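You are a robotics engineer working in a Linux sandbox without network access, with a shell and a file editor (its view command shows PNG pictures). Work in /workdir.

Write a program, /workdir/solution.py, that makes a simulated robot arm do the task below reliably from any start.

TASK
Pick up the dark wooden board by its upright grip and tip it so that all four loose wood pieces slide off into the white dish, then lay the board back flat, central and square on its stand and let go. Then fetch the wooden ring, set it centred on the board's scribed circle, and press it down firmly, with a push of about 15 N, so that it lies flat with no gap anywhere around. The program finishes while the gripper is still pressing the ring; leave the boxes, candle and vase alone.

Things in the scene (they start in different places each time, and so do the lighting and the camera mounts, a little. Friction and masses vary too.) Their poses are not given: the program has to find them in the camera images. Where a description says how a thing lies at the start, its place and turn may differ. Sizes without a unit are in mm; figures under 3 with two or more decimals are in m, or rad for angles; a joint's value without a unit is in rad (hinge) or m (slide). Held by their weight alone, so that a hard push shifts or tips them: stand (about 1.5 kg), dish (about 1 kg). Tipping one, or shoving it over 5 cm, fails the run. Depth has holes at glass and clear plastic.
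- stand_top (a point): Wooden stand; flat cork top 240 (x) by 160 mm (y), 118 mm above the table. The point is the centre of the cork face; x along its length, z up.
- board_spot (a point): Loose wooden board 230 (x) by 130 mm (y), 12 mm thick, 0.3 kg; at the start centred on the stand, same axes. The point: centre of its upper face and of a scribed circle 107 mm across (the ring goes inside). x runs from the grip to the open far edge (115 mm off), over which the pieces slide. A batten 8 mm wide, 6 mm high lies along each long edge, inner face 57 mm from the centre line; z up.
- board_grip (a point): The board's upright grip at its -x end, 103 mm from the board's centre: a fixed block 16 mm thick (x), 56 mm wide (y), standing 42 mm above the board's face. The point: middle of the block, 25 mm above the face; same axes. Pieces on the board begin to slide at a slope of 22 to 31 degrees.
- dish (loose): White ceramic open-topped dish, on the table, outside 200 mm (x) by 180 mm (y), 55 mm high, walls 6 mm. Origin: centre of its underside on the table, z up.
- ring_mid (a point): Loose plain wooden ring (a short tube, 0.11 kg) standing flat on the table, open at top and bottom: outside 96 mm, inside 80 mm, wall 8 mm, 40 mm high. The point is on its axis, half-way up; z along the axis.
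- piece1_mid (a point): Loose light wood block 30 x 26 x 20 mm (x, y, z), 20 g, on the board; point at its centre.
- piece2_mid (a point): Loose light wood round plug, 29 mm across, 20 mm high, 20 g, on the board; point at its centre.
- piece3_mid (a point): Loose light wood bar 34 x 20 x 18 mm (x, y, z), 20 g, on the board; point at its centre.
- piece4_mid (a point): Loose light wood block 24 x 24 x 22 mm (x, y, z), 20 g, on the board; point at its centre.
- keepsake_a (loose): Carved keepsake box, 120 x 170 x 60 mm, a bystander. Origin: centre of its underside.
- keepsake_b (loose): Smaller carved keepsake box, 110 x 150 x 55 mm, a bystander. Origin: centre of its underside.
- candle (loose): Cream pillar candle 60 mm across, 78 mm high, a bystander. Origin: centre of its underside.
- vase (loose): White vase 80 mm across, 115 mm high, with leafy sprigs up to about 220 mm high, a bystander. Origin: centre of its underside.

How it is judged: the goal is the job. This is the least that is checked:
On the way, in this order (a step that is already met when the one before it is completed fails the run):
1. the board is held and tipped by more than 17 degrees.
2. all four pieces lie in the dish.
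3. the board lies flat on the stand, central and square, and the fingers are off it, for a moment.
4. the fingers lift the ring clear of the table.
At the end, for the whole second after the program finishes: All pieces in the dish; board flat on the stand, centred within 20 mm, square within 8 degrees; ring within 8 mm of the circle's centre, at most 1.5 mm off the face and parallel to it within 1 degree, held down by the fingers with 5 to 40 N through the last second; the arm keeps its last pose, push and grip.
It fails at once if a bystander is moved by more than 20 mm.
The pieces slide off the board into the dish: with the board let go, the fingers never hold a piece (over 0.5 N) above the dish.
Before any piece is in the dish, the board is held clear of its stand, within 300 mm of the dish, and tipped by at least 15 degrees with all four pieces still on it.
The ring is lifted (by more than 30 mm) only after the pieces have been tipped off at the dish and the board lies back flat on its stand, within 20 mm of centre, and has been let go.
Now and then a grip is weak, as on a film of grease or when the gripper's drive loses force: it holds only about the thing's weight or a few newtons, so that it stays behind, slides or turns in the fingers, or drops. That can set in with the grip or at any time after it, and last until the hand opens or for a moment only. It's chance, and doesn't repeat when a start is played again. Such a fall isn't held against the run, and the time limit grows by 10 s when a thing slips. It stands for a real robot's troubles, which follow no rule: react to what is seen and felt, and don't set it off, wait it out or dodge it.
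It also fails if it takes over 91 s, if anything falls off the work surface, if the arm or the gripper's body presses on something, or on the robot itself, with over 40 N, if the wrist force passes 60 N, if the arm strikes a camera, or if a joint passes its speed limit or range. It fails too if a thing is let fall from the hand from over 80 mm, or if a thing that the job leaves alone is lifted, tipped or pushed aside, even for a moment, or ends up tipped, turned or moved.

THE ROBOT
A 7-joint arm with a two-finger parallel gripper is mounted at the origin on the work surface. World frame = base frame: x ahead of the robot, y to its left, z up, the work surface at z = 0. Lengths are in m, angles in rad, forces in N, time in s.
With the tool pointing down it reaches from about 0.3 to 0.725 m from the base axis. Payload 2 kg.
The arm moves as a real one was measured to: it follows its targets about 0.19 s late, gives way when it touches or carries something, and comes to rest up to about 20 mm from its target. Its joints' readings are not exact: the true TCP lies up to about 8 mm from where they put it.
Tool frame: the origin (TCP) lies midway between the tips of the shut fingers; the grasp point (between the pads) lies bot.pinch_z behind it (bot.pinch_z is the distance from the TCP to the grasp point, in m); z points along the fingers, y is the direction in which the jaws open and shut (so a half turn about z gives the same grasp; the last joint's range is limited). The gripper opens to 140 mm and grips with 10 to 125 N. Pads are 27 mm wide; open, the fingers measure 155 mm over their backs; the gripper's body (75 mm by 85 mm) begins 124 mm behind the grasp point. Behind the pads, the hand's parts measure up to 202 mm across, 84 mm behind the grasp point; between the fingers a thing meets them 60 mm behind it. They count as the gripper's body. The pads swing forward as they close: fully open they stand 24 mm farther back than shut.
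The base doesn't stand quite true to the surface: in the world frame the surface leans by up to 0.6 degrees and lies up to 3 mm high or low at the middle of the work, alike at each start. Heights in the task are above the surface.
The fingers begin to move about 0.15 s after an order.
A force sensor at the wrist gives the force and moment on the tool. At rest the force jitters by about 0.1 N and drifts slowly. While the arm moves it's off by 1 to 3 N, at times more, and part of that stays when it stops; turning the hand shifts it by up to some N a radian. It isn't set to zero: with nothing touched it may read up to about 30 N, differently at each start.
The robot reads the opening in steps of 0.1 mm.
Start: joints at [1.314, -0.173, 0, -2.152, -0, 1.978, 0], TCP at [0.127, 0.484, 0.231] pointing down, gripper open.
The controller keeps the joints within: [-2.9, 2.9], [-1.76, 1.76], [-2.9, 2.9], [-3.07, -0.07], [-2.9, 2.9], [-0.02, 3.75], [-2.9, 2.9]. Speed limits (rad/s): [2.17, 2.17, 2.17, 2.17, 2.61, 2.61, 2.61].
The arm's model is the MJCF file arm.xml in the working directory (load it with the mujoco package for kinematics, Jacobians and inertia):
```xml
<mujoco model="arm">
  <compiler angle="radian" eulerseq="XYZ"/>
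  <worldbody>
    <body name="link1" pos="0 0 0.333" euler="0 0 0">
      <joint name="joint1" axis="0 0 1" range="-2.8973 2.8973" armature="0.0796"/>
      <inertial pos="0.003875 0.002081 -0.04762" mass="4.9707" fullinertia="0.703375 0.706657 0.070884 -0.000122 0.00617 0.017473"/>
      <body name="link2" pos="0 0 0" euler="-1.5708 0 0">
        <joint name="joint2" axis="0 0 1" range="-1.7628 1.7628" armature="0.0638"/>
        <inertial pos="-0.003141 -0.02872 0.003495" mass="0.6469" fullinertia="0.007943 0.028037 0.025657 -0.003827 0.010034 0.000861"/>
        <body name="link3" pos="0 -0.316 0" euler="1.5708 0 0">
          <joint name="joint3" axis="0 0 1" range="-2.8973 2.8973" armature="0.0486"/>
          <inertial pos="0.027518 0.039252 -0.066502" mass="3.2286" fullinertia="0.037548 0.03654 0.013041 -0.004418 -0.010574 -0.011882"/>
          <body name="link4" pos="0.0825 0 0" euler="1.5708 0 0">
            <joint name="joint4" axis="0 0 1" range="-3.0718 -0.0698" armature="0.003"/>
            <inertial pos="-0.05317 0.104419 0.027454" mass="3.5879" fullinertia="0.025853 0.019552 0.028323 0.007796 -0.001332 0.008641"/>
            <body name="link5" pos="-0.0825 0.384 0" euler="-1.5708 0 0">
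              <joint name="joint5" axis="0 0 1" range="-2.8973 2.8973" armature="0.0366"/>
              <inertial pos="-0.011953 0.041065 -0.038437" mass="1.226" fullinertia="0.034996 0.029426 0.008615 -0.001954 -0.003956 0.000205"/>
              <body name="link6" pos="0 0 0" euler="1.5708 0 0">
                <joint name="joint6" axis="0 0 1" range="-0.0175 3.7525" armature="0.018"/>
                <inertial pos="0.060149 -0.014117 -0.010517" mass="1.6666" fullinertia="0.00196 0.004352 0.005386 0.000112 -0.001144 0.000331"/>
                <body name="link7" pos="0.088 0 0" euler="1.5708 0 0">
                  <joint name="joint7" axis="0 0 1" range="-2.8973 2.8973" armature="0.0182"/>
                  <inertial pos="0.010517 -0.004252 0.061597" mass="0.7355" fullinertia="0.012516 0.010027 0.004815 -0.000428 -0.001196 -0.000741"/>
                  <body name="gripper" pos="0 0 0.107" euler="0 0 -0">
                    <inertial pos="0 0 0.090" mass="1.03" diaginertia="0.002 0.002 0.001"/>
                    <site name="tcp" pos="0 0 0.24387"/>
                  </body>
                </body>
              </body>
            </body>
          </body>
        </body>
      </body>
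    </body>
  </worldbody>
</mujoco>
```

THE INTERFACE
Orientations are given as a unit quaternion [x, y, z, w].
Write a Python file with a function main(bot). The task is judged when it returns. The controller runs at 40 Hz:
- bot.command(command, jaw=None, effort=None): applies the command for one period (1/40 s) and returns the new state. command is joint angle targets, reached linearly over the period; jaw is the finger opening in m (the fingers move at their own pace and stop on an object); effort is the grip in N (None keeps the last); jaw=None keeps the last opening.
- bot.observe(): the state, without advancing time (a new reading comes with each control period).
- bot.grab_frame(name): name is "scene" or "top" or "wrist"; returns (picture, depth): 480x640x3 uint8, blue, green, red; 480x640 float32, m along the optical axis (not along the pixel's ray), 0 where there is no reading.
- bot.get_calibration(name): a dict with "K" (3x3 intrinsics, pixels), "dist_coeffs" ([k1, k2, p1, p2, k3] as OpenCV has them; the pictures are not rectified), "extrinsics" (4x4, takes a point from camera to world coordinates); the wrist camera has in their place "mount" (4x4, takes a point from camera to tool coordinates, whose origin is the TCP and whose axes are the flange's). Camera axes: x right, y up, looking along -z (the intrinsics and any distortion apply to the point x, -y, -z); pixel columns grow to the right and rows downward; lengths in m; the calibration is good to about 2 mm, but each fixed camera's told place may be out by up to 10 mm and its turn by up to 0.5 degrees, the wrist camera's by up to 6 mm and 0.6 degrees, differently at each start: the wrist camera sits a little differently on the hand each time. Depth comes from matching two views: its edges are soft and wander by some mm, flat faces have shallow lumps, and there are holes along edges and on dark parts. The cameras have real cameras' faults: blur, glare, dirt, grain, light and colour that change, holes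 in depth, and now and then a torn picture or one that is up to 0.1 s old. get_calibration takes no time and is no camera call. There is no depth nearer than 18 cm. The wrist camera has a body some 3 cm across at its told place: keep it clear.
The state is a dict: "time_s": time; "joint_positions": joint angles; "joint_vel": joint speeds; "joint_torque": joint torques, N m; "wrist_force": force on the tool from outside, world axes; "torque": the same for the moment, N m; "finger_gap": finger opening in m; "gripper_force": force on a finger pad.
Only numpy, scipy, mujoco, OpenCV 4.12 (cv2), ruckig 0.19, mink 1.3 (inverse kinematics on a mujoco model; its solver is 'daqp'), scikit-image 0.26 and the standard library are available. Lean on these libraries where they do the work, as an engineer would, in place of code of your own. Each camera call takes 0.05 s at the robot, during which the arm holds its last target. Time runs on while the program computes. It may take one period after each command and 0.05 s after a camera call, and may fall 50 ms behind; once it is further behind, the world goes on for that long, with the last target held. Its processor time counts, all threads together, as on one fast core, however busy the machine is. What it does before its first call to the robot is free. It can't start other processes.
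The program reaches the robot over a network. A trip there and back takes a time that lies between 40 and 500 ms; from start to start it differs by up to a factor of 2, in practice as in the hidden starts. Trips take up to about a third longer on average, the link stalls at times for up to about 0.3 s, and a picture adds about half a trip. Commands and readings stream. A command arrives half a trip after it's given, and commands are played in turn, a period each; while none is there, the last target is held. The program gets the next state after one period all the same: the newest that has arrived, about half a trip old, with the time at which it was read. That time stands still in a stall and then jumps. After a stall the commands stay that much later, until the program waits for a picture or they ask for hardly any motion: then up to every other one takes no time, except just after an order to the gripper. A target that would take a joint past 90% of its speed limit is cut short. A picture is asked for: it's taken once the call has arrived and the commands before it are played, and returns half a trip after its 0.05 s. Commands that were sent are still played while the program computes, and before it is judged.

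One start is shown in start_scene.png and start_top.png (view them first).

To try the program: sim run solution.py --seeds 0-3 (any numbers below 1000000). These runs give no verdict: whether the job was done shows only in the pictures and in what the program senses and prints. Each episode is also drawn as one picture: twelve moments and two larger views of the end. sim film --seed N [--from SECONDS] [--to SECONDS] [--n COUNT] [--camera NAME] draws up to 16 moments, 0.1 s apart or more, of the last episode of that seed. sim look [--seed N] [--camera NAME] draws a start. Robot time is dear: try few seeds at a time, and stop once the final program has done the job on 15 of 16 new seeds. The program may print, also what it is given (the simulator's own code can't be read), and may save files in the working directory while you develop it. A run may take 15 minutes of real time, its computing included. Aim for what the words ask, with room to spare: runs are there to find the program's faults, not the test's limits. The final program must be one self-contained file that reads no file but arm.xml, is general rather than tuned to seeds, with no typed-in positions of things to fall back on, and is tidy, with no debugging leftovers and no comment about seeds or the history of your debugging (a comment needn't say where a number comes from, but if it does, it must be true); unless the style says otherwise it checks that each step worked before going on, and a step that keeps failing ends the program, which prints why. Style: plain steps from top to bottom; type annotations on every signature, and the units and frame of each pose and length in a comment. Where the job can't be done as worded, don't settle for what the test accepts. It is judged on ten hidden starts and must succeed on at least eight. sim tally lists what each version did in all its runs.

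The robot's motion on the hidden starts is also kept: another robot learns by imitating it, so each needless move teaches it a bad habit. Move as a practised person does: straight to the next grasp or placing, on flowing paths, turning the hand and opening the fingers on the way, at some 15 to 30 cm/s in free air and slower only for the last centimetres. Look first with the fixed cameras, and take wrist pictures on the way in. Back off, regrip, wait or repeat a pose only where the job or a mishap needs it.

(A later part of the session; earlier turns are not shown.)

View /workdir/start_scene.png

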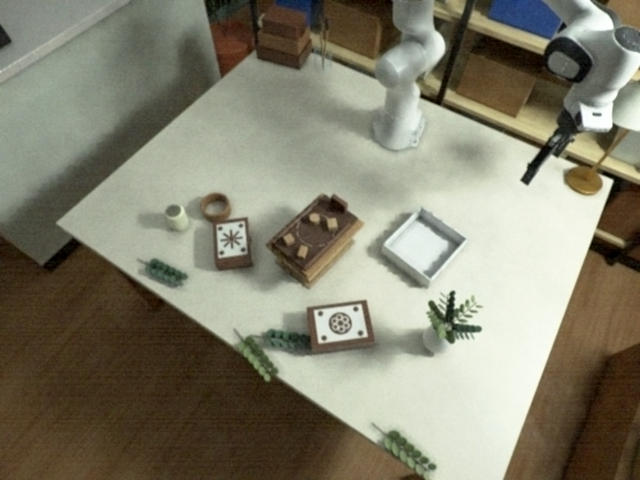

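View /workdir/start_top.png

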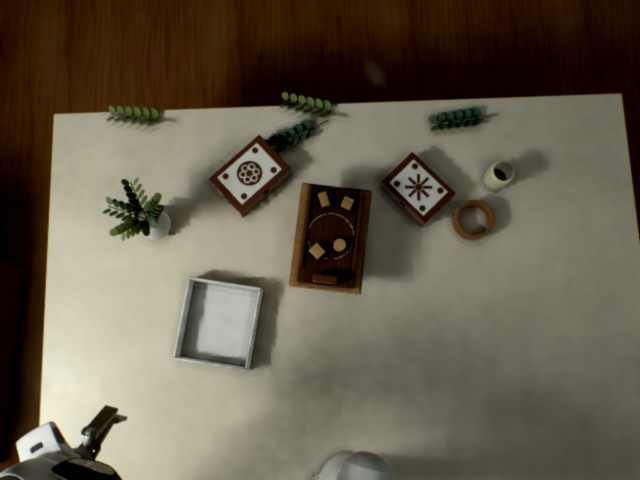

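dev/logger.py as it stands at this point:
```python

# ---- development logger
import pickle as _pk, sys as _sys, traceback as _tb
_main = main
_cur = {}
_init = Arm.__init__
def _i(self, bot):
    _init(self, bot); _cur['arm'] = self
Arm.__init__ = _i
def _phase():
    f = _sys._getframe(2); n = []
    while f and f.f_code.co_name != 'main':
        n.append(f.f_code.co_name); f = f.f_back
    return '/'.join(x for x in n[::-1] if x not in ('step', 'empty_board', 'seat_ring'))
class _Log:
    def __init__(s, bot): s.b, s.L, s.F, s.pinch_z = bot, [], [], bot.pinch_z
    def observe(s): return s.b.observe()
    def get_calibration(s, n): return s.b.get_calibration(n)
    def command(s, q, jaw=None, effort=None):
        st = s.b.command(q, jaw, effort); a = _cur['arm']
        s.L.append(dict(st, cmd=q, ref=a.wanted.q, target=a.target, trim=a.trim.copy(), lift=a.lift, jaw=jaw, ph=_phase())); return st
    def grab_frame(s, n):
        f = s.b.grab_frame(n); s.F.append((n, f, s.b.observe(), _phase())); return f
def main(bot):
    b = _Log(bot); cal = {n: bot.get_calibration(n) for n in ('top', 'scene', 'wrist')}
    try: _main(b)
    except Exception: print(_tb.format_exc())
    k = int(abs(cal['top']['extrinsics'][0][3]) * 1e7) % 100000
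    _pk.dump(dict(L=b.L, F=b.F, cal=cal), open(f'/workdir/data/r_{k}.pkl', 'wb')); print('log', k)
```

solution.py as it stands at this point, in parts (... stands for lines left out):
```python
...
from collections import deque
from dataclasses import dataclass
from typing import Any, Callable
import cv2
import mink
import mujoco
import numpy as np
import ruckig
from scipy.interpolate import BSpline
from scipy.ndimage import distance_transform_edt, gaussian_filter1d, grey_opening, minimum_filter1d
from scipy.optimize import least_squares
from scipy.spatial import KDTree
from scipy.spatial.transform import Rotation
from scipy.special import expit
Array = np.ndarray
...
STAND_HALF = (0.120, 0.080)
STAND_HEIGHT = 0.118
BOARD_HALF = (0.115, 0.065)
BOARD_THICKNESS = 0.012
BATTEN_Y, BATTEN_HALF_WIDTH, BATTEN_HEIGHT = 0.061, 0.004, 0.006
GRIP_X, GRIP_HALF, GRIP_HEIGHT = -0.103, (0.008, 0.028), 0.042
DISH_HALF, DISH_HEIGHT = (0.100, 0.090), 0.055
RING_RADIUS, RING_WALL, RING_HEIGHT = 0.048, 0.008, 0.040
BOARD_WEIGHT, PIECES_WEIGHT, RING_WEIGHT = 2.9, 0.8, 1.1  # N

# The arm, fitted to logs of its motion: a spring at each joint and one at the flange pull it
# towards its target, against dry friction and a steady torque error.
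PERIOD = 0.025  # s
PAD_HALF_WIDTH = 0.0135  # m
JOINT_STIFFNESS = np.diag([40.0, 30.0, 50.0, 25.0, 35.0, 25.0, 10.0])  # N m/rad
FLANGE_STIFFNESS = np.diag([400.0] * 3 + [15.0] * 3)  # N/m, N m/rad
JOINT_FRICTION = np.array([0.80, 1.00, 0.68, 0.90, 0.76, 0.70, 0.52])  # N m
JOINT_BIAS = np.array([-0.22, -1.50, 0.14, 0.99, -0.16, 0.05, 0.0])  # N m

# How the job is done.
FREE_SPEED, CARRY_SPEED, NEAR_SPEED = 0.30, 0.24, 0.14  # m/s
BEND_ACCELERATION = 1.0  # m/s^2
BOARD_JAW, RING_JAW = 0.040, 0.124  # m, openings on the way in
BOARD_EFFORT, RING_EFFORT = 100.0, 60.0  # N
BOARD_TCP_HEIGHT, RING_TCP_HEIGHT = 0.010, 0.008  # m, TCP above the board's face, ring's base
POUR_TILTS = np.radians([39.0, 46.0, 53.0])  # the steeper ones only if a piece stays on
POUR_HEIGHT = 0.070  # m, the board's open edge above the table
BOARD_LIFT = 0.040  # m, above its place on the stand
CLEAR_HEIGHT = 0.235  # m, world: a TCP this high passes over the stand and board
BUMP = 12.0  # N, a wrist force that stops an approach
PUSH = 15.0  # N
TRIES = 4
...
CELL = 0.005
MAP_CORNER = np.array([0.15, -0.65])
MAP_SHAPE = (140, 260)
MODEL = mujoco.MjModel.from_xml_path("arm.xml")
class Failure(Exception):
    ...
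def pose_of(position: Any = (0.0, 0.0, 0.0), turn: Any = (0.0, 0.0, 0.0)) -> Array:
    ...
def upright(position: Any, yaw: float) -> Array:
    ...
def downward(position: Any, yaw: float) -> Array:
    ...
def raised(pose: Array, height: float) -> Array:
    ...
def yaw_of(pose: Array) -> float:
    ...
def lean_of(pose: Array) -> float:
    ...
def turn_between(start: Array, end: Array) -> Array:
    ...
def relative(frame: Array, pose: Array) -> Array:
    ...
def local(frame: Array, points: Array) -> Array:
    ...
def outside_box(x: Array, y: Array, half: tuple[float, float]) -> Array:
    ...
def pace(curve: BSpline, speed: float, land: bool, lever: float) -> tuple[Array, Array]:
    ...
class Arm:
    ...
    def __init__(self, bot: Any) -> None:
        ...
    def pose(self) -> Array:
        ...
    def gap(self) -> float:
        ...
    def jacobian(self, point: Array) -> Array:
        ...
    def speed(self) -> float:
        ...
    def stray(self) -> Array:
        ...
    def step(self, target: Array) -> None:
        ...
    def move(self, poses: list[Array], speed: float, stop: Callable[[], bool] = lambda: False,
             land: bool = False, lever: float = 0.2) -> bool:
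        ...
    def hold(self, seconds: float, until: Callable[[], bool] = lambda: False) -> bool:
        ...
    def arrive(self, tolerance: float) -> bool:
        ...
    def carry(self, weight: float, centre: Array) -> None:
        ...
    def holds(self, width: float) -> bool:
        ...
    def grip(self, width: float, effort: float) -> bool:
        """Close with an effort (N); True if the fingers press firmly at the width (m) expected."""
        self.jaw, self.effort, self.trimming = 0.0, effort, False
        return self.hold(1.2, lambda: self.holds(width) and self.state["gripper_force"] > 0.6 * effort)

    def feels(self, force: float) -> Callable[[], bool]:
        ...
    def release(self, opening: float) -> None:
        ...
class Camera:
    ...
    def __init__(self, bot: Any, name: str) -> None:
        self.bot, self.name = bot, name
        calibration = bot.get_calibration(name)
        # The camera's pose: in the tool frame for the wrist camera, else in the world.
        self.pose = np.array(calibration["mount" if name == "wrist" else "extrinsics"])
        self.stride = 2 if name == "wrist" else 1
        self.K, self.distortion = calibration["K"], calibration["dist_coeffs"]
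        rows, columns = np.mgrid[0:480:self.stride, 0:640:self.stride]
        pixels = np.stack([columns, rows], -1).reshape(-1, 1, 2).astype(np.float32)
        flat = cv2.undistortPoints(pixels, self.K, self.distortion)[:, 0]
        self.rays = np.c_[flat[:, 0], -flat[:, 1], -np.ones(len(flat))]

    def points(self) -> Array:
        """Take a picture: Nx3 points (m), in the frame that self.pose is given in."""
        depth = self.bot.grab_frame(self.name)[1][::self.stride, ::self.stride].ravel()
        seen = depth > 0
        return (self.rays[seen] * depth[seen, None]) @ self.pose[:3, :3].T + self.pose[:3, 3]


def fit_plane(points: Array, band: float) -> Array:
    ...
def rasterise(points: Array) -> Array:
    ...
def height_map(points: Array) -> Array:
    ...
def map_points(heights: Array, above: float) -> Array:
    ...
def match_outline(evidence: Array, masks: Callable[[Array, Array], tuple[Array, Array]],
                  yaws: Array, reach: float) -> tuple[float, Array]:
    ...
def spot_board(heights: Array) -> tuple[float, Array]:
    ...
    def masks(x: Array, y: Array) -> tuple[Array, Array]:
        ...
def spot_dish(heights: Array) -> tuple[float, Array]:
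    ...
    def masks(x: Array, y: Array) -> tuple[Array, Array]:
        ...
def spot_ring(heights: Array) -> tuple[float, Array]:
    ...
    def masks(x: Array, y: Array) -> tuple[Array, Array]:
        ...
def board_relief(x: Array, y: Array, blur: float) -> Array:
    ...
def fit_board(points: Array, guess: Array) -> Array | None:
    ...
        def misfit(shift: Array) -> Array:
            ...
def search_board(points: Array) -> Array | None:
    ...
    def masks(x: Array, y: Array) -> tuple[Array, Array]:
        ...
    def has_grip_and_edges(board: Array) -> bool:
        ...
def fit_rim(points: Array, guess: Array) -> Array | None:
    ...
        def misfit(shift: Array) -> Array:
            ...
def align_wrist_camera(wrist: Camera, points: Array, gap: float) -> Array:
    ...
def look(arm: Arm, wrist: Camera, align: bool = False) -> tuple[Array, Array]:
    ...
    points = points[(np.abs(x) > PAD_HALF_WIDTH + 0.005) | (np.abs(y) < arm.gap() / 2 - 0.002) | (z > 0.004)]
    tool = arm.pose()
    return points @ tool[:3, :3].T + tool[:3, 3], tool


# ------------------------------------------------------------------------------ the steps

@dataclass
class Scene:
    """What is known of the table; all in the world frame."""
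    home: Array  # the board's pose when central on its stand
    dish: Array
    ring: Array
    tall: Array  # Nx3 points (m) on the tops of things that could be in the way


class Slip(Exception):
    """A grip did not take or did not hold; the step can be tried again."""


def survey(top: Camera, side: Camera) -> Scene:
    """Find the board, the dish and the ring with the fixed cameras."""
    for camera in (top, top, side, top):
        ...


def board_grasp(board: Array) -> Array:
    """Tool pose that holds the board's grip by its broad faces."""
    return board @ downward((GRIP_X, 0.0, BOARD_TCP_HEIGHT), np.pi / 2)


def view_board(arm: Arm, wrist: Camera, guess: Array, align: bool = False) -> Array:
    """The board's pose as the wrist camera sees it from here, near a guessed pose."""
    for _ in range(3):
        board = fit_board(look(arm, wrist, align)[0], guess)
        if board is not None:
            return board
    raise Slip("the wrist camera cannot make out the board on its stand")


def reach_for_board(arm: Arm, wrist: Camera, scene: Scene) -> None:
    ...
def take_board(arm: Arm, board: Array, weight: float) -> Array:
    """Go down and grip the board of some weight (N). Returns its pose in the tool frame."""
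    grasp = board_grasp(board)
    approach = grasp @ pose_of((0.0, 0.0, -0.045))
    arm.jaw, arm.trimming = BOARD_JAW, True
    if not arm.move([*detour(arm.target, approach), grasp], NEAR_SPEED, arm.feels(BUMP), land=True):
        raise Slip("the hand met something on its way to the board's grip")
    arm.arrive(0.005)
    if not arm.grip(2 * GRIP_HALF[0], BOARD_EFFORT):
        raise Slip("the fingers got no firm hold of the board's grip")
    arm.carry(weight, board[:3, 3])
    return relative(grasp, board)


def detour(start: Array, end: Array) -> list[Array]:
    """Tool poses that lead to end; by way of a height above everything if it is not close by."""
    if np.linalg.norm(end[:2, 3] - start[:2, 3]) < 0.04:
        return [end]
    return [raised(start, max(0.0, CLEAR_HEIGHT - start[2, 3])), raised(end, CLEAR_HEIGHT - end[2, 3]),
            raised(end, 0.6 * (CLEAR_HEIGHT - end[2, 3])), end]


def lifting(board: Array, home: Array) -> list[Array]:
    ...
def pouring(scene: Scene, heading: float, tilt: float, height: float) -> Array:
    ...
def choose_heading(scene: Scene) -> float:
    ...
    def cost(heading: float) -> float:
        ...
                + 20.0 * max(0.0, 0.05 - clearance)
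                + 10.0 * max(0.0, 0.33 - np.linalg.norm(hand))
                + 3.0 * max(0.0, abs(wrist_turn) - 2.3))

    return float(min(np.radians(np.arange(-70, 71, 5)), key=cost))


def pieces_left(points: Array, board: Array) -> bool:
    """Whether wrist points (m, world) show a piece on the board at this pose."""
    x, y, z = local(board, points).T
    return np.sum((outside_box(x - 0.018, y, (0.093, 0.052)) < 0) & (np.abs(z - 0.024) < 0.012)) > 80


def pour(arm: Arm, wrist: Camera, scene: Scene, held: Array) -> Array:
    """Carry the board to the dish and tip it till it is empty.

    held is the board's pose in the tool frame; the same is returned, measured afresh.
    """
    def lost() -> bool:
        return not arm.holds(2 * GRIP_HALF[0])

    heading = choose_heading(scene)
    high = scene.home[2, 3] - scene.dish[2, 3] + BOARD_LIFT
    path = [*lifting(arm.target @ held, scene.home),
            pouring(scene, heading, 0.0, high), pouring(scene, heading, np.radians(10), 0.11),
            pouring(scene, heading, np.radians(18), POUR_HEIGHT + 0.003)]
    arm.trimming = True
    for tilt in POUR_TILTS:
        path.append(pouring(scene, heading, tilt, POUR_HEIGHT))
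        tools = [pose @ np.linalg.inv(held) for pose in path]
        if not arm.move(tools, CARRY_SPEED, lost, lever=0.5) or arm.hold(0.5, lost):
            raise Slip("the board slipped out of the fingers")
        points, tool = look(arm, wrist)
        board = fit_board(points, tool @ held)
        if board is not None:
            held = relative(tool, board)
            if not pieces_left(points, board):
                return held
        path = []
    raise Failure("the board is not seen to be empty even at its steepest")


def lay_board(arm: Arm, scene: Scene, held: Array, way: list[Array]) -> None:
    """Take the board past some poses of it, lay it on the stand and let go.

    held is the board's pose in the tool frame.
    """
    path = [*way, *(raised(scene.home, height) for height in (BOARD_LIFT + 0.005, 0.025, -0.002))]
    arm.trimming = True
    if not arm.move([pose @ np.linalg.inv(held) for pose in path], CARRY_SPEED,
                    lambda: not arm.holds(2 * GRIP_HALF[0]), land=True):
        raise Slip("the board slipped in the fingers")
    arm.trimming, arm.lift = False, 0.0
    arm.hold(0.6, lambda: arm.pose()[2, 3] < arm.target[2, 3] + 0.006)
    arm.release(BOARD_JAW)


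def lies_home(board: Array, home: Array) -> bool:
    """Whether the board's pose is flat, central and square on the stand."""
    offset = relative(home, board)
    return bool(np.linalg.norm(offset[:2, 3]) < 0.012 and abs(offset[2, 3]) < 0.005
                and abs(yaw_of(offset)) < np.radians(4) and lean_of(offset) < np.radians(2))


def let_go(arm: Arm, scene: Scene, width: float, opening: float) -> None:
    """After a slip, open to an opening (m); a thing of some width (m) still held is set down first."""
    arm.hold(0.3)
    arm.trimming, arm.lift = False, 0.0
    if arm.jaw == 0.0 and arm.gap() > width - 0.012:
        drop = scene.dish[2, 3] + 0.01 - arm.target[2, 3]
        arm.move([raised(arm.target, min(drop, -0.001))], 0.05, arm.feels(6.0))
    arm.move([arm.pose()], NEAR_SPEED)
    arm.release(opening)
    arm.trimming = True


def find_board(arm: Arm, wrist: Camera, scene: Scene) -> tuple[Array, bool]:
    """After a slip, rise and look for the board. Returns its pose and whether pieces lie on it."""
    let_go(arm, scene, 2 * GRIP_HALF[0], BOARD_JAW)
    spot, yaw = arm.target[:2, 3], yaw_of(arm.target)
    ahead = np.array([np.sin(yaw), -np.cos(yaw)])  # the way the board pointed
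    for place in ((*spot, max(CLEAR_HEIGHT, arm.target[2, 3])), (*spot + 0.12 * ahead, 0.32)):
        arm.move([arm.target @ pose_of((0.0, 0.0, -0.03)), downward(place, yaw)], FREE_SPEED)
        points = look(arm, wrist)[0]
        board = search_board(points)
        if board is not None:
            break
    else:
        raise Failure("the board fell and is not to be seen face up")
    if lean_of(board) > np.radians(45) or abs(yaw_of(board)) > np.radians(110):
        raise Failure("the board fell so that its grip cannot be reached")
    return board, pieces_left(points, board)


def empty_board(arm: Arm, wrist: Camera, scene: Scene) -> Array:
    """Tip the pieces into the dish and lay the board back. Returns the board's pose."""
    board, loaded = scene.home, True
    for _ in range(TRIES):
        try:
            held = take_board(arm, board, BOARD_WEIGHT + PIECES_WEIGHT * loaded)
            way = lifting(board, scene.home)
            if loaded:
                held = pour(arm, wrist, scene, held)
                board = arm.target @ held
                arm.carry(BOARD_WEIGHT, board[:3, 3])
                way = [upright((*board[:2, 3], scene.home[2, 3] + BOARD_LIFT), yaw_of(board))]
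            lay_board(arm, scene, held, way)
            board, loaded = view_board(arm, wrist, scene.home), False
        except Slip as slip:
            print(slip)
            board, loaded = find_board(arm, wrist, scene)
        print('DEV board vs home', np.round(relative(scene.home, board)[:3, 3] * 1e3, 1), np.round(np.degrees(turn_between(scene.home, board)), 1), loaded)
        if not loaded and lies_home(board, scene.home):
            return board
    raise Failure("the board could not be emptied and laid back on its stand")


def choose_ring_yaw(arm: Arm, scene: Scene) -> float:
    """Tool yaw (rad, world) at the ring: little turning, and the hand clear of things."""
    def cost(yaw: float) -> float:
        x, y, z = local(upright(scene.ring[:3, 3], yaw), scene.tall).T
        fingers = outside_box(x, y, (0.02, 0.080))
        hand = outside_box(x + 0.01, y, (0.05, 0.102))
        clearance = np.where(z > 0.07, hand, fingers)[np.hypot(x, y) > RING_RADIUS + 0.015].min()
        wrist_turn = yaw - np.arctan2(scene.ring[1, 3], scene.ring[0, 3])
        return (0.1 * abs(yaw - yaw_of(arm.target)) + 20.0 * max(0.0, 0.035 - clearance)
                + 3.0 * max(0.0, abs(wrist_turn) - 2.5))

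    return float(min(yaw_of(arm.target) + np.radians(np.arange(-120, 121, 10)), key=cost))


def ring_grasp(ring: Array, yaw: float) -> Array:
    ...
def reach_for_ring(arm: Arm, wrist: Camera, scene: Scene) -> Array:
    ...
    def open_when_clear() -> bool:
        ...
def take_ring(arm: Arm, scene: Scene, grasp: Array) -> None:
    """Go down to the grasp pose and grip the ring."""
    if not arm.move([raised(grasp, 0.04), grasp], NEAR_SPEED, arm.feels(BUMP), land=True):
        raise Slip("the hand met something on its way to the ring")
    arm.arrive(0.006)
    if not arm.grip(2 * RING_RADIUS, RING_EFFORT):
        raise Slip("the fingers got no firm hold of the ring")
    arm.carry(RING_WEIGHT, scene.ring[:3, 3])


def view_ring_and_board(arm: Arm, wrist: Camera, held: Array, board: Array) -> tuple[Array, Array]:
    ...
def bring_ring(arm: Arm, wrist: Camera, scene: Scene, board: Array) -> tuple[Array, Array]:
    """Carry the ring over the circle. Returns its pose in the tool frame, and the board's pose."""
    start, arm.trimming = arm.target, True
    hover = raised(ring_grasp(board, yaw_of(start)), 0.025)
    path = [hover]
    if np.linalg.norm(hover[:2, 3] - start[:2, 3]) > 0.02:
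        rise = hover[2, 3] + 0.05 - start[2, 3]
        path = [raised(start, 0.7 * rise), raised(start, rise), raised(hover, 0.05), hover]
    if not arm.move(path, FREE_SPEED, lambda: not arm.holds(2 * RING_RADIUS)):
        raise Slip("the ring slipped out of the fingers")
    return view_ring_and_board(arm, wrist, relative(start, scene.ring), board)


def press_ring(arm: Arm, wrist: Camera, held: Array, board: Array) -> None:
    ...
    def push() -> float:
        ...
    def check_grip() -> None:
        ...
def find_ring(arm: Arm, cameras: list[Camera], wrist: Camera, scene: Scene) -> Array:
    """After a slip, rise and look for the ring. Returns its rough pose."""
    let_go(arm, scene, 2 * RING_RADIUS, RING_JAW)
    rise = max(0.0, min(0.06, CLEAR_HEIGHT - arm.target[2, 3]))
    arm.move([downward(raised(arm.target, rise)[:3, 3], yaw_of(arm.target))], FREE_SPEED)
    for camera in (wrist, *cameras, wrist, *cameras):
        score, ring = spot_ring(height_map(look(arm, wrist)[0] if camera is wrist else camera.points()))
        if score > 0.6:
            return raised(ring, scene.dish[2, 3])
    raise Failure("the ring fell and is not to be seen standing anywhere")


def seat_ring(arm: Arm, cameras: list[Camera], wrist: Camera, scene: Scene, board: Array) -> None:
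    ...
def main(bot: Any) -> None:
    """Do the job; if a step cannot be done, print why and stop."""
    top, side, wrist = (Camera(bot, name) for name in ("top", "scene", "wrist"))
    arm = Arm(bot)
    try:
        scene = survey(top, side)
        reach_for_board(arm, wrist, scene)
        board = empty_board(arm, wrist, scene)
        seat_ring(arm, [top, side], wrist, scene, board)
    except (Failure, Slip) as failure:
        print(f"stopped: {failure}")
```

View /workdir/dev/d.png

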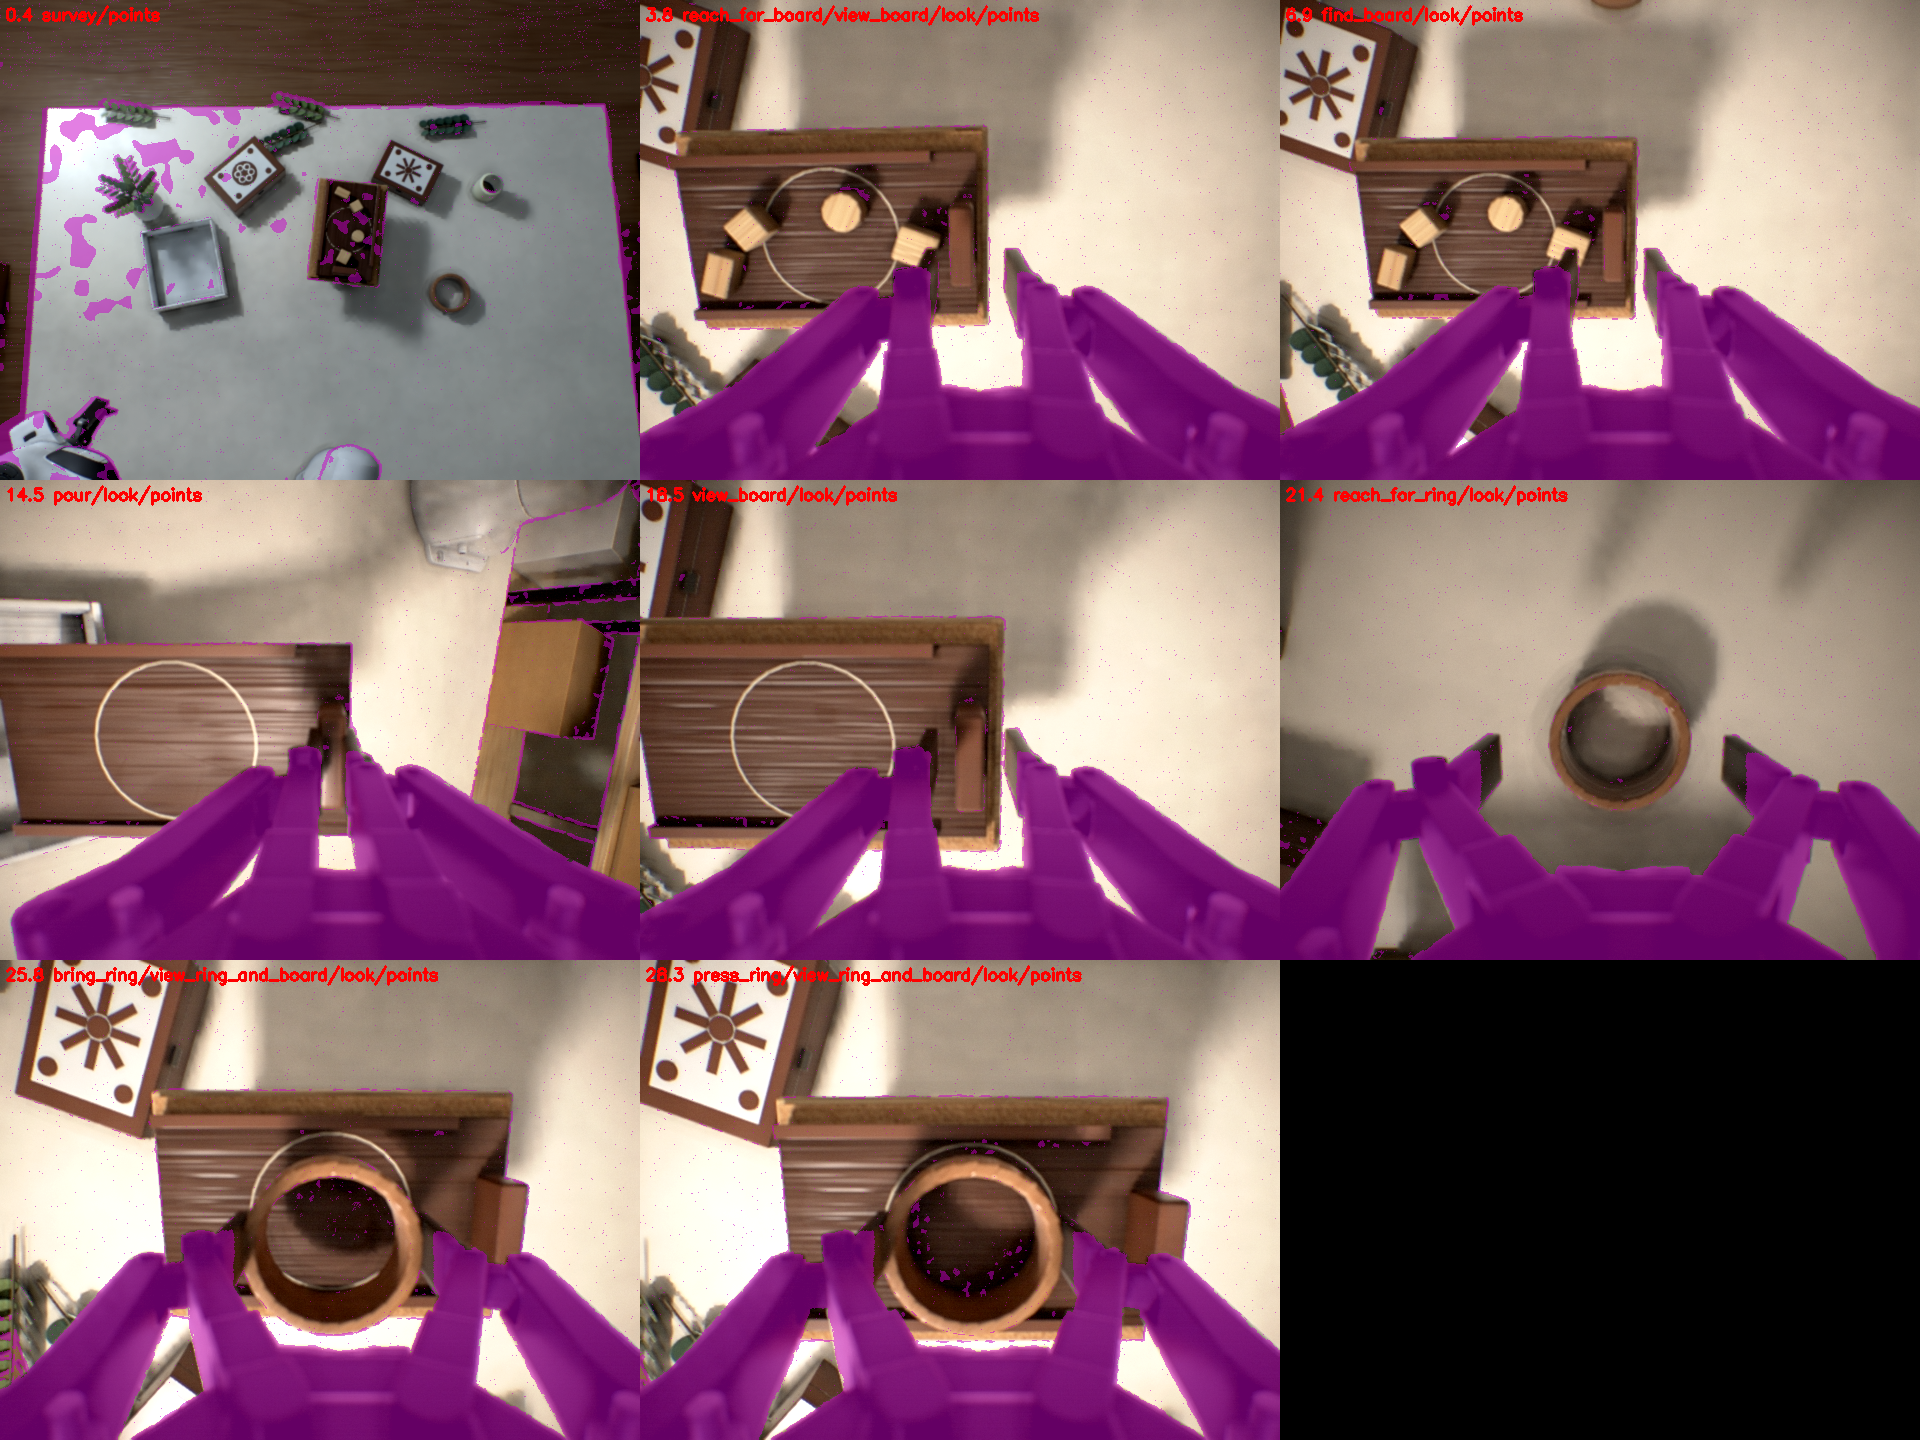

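```bash
cd /workdir; python - <<'E'
s=open('solution.py').read()
def R(a,b):
    global s
    assert s.count(a)==1,(a,s.count(a));s=s.replace(a,b)
def between(a,b,new):
    global s
    i=s.index(a);j=s.index(b,i) if b else len(s);s=s[:i]+new+s[j:]
R("""        return self.hold(1.2, lambda: self.holds(width) and self.state["gripper_force"] > 0.6 * effort)
""","""        return self.hold(1.2, lambda: self.holds(width) and self.firm(0.7))
""")
R("    def grip(",'''    def firm(self, share: float = 0.55) -> bool:
        """Whether the pads press with at least this share of the effort ordered."""
        return bool(self.state["gripper_force"] > share * self.effort)

    def grip(''')
R("PAD_HALF_WIDTH = 0.0135  # m","PAD_HALF_WIDTH, FINGER_THICKNESS = 0.0135, 0.008  # m")
R("BOARD_WEIGHT, PIECES","GRIP_WIDTH, RING_WIDTH = 2 * GRIP_HALF[0], 2 * RING_RADIUS\nBOARD_WEIGHT, PIECES")
s=s.replace("(2 * GRIP_HALF[0]","(GRIP_WIDTH").replace("(2 * RING_RADIUS","(RING_WIDTH").replace("scene, 2 * RING_RADIUS","scene, RING_WIDTH")
R("""        depth = self.bot.grab_frame(self.name)[1][::self.stride, ::self.stride].ravel()
        seen = depth > 0
""","""        picture, depth = (image[::self.stride, ::self.stride] for image in self.bot.grab_frame(self.name))
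        depth = depth.ravel()
        seen = depth > 0
        self.colours = picture.reshape(-1, 3)[seen]
""")
R("""        self.K, self.distortion = calibration["K"], calibration["dist_coeffs"]
""","""        self.colours = np.zeros((0, 3))  # blue, green, red of each point last taken
""")
R("self.K, self.distortion)",'calibration["K"], calibration["dist_coeffs"])')
between("def view_board(","def detour(",'''def piece_points(points: Array, board: Array) -> Array:
    """Those wrist points (m, world) that lie on pieces on the board, in the board frame (m)."""
    seen = local(board, points)
    x, y, z = seen.T
    return seen[(outside_box(x - 0.013, y, (0.100, 0.053)) < 0) & (np.abs(z - 0.024) < 0.012)]


def describe_board(points: Array, pose: Array) -> Board:
    """What wrist points (m, world) show of the board at this pose."""
    pieces = piece_points(points, pose)
    in_front = np.sort(pieces[np.abs(pieces[:, 1]) < PAD_HALF_WIDTH + 0.005, 0])
    room = in_front[5] - GRIP_X - GRIP_HALF[0] if len(in_front) > 20 else np.inf
    return Board(pose, len(pieces) > 80, room)


def view_board(arm: Arm, wrist: Camera, guess: Array, align: bool = False) -> Board:
    """The board as the wrist camera sees it from here, near a guessed pose."""
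    for _ in range(3):
        points = look(arm, wrist, align)[0]
        pose = fit_board(points, guess)
        if pose is not None:
            return describe_board(points, pose)
    raise Slip("the wrist camera cannot make out the board on its stand")


def reach_for_board(arm: Arm, wrist: Camera, scene: Scene) -> Board:
    """Go over the board's grip, and correct the whole scene by the wrist camera's view of it."""
    arm.jaw = BOARD_JAW
    hover = raised(board_grasp(scene.home), 0.065)
    arm.move([raised(hover, 0.035), hover], FREE_SPEED)
    board = view_board(arm, wrist, scene.home, align=True)
    shift = board.pose[:3, 3] - scene.home[:3, 3]
    scene.home, scene.tall = board.pose, scene.tall + shift
    scene.dish, scene.ring = pose_of(shift) @ scene.dish, pose_of(shift) @ scene.ring
    return board


def take_board(arm: Arm, board: Board) -> Array:
    """Go down and grip the board. Returns its pose in the tool frame."""
    grasp = board_grasp(board.pose)
    if np.linalg.norm(grasp[:3, 3] - arm.target[:3, 3]) > 0.012:
        # The inner finger goes midway between the grip and the nearest piece, or stays above it.
        arm.jaw = float(np.clip(GRIP_WIDTH + board.room - FINGER_THICKNESS, 0.026, BOARD_JAW))
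        if board.room < 0.016:
            grasp = grasp @ pose_of((0.0, 0.0, -0.012))
        path = [*detour(arm.target, grasp @ pose_of((0.0, 0.0, -0.045))), grasp @ pose_of((0.0, 0.0, -0.03))]
    else:
        path = []
    arm.trimming = True
    if not arm.move([*path, grasp], NEAR_SPEED, arm.feels(BUMP), land=True):
        raise Slip("the hand met something on its way to the board's grip")
    arm.arrive(0.005)
    if not arm.grip(GRIP_WIDTH, BOARD_EFFORT):
        raise Slip("the fingers got no firm hold of the board's grip")
    arm.carry(BOARD_WEIGHT + PIECES_WEIGHT * board.loaded, board.pose[:3, 3])
    return relative(grasp, board.pose)


''')
R("class Slip(",'''@dataclass
class Board:
    """The board as last seen."""
    pose: Array
    loaded: bool  # whether pieces lie on it
    room: float  # m, free for a finger between the grip and the nearest piece


class Slip(''')
between("def pieces_left(","def lies_home(",'''def pour(arm: Arm, wrist: Camera, scene: Scene, held: Array) -> Array:
    """Carry the board to the dish and tip it till it is empty; stop early if the grip weakens.

    held is the board's pose in the tool frame; the same is returned, measured afresh if possible.
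    """
    def trouble() -> bool:
        untipped = lean_of(arm.target @ held) < np.radians(10)
        return not arm.holds(GRIP_WIDTH) or (untipped and not arm.firm())

    heading = choose_heading(scene)
    high = scene.home[2, 3] - scene.dish[2, 3] + BOARD_LIFT
    path = [*lifting(arm.target @ held, scene.home),
            pouring(scene, heading, 0.0, high), pouring(scene, heading, np.radians(10), 0.11),
            pouring(scene, heading, np.radians(18), POUR_HEIGHT + 0.003)]
    arm.trimming = True
    for tilt in POUR_TILTS:
        path.append(pouring(scene, heading, tilt, POUR_HEIGHT))
        tools = [pose @ np.linalg.inv(held) for pose in path]
        if not arm.move(tools, CARRY_SPEED, trouble, lever=0.5) or arm.hold(0.5, trouble):
            if not arm.holds(GRIP_WIDTH):
                raise Slip("the board slipped out of the fingers")
            print("the grip on the board is weak")
            return held
        points, tool = look(arm, wrist)
        pose = fit_board(points, tool @ held)
        if pose is not None:
            held = relative(tool, pose)
            if not describe_board(points, pose).loaded:
                arm.carry(BOARD_WEIGHT, pose[:3, 3])
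                return held
        path = []
    raise Failure("the board is not seen to be empty even at its steepest")


def lay_board(arm: Arm, scene: Scene, held: Array, way: list[Array]) -> None:
    """Take the board past some poses of it (way), level it, lay it on the stand and let go.

    held is the board's pose in the tool frame.
    """
    last = way[-1] if way else arm.target @ held
    path = [*way, raised(scene.home, -0.002)]
    if np.linalg.norm(last[:2, 3] - scene.home[:2, 3]) > 0.02:
        path[-1:-1] = [upright((*last[:2, 3], scene.home[2, 3] + BOARD_LIFT), yaw_of(last)),
                       raised(scene.home, BOARD_LIFT + 0.005), raised(scene.home, 0.025)]
    arm.trimming = True
    if not arm.move([pose @ np.linalg.inv(held) for pose in path], CARRY_SPEED,
                    lambda: not arm.holds(GRIP_WIDTH), land=True):
        raise Slip("the board slipped out of the fingers")
    arm.trimming, arm.lift = False, 0.0
    arm.hold(0.6, lambda: arm.pose()[2, 3] < arm.target[2, 3] + 0.006)
    arm.release(0.032)


''')
between("def let_go(","def choose_ring_yaw(",'''def let_go(arm: Arm, scene: Scene, width: float, opening: float) -> None:
    """After a slip, open to an opening (m); a thing of some width (m) still held is set down first."""
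    arm.trimming, arm.lift = False, 0.0
    arm.hold(0.3)
    if arm.jaw == 0.0 and arm.gap() > width - 0.012 and not arm.firm(0.0) is None:
        drop = scene.dish[2, 3] + 0.01 - arm.target[2, 3]
        arm.move([raised(arm.target, min(drop, -0.001))], 0.08, arm.feels(4.0))
    if np.linalg.norm(arm.pose()[:3, 3] - arm.target[:3, 3]) > 0.01:
        arm.move([arm.pose()], NEAR_SPEED)
    arm.release(opening)
    arm.trimming = True


def find_board(arm: Arm, wrist: Camera, scene: Scene) -> Board:
    """After a slip, let go, rise and look for the board."""
    let_go(arm, scene, GRIP_WIDTH, 0.032)
    spot, yaw = arm.target[:2, 3], yaw_of(arm.target)
    ahead = np.array([np.sin(yaw), -np.cos(yaw)])  # the way the board pointed
    views = [downward((*spot + reach * ahead, height), yaw) for reach, height in ((0.1, 0.27), (0.0, 0.36))]
    if np.linalg.norm(board_grasp(scene.home)[:2, 3] - spot) < 0.10:
        views.insert(0, raised(board_grasp(scene.home), 0.065))
    for view in views:
        arm.move([raised(arm.target, max(0.005, view[2, 3] - arm.target[2, 3])), view], FREE_SPEED)
        points = look(arm, wrist)[0]
        pose = search_board(points)
        if pose is not None:
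            break
    else:
        raise Failure("the board fell and is not to be seen face up")
    if lean_of(pose) > np.radians(45) or abs(yaw_of(pose)) > np.radians(110):
        raise Failure("the board fell so that its grip cannot be reached")
    return describe_board(points, pose)


def empty_board(arm: Arm, wrist: Camera, scene: Scene, board: Board) -> Board:
    """Tip the board's pieces into the dish and lay it back on its stand."""
    for _ in range(TRIES):
        try:
            held = take_board(arm, board)
            if board.loaded:
                lay_board(arm, scene, pour(arm, wrist, scene, held), [])
            else:
                lay_board(arm, scene, held, lifting(board.pose, scene.home))
            board = view_board(arm, wrist, scene.home)
        except Slip as slip:
            print(slip)
            board = find_board(arm, wrist, scene)
        print('DEV board vs home', np.round(relative(scene.home, board.pose)[:3, 3] * 1e3, 1), np.round(np.degrees(turn_between(scene.home, board.pose)), 1), board.loaded, round(board.room, 3))
        if not board.loaded and lies_home(board.pose, scene.home):
            return board
    raise Failure("the board could not be emptied and laid back on its stand")


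''')
R(" and not arm.firm(0.0) is None","")
R("""        reach_for_board(arm, wrist, scene)
        board = empty_board(arm, wrist, scene)
        seat_ring(arm, [top, side], wrist, scene, board)
""","""        board = reach_for_board(arm, wrist, scene)
        print('DEV room', board.room)
        board = empty_board(arm, wrist, scene, board)
        top.points(); side.points()
        seat_ring(arm, [top, side], wrist, scene, board.pose)
""")
R("""    if not arm.move(path, FREE_SPEED, lambda: not arm.holds(RING_WIDTH)):
        raise Slip("the ring slipped out of the fingers")
""","""    if not arm.move(path, FREE_SPEED, trouble):
        raise Slip("the grip on the ring is weak or lost")
""")
R("""    start, arm.trimming = arm.target, True
    hover = raised(ring_grasp(board""","""    def trouble() -> bool:
        near_start = np.linalg.norm(arm.target[:2, 3] - start[:2, 3]) < 0.015
        return not arm.holds(RING_WIDTH) or (near_start and not arm.firm())

    start, arm.trimming = arm.target, True
    hover = raised(ring_grasp(board""")
R("""        if not arm.holds(RING_WIDTH) or arm.pose()[2, 3] < seat[2, 3] - 0.005:
            raise Slip("the fingers slid down the ring")""","""        if not (arm.holds(RING_WIDTH) and arm.firm()) or arm.pose()[2, 3] < seat[2, 3] - 0.005:
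            raise Slip("the grip on the ring does not bear the push")""")
open('solution.py','w').write(s)
E
cat > dev/inject.py <<'E'

# ---- development fault injection: (phase substring, ticks into the phase, jaw, ticks it lasts)
import os as _os
_plan = eval(open('/workdir/dev/plan.txt').read())
_cmd = _Log.command
def _c(s, q, jaw=None, effort=None):
    if not hasattr(s, 'n'):
        k = int(abs(s.b.get_calibration('top')['extrinsics'][0][3]) * 1e7) % 100000
        s.plan = _plan.get(k, _plan.get(0, [])); s.n = [0] * len(s.plan)
    ph = s.L[-1]['ph'] if s.L else ''
    for i, (name, at, j, dur) in enumerate(s.plan):
        if name in ph or s.n[i] > at: s.n[i] += 1
        if at < s.n[i] <= at + dur: jaw = j
    return _cmd(s, q, jaw, effort)
_Log.command = _c
E
cat > dev/runi.sh <<'E'
cd /workdir; cat solution.py dev/logger.py dev/inject.py > dev/injected.py; sim run dev/injected.py --seeds $1
E
sed -i "s/not in ('step',/not in ('_c', 'step',/" dev/logger.py
# seed5=37177 seed6=91277 seed7=74653 seed8=56493
echo "{37177:[('bring_ring',48,.104,6)], 91277:[('pour',55,.022,6),('press_ring',55,.104,8)], 74653:[('lay_board',25,.022,6),('bring_ring',85,.104,6)], 56493:[('pour',95,.022,6)]}" > dev/plan.txt; bash dev/runi.sh 5-8
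```

```text
seed 5: ran (32.55 s, 0.34 s of it while the program computed)
  peaks (forces smoothed over 0.04 s; joint_speed as a share of its limit): {'wrist_N': 15.15, 'joint_speed': 0.65}
  printed:
    DEV room 0.01022983465731949
    DEV board vs home [ 0.5 -0.6 -0.3] [-0.   0.   0.2] False inf
    the grip on the ring is weak or lost
    ring 0.2 mm off centre, -0.3 mm off the face, leaning 0.3 degrees, pushed with 14.8 N
    log 37177
seed 6: ran (12.97 s, 1.15 s of it while the program computed)
  peaks (forces smoothed over 0.04 s; joint_speed as a share of its limit): {'wrist_N': 4.98, 'joint_speed': 0.36}
  printed:
    DEV room 0.021017426201242646
    the board slipped out of the fingers
    stopped: the board fell and is not to be seen face up
    log 91277
seed 7: stopped at 16.78 s: the arm or the gripper's body pressed on something with over 40 N (16.78 s, 0.48 s of it while the program computed)
  peaks (forces smoothed over 0.04 s; joint_speed as a share of its limit): {'wrist_N': 13.89, 'joint_speed': 0.85}
  printed:
    DEV room 0.04306841008181464
    the board slipped out of the fingers
    DEV board vs home [-270.5  207.5  -84.1] [  0.7 -17.2  21.4] False inf
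seed 8: ran (34.73 s, 0.64 s of it while the program computed)
  peaks (forces smoothed over 0.04 s; joint_speed as a share of its limit): {'wrist_N': 14.49, 'joint_speed': 0.56}
  printed:
    DEV room 0.021218563615059118
    the board slipped out of the fingers
    DEV board vs home [-294.4 -290.   -88.3] [  1.3 -16.2 -13.1] True 0.009
    DEV board vs home [ 0.2  0.2 -0.1] [0.  0.  0.1] False inf
    ring 1.4 mm off centre, -0.4 mm off the face, leaning 0.3 degrees, pushed with 14.6 N
    log 56493
seed 5 drawn, picture: /workdir/pics/film_32_5.png
seed 6 drawn, picture: /workdir/pics/film_32_6.png
seed 7 drawn, picture: /workdir/pics/film_32_7.png
seed 8 drawn, picture: /workdir/pics/film_32_8.png
4 run
```

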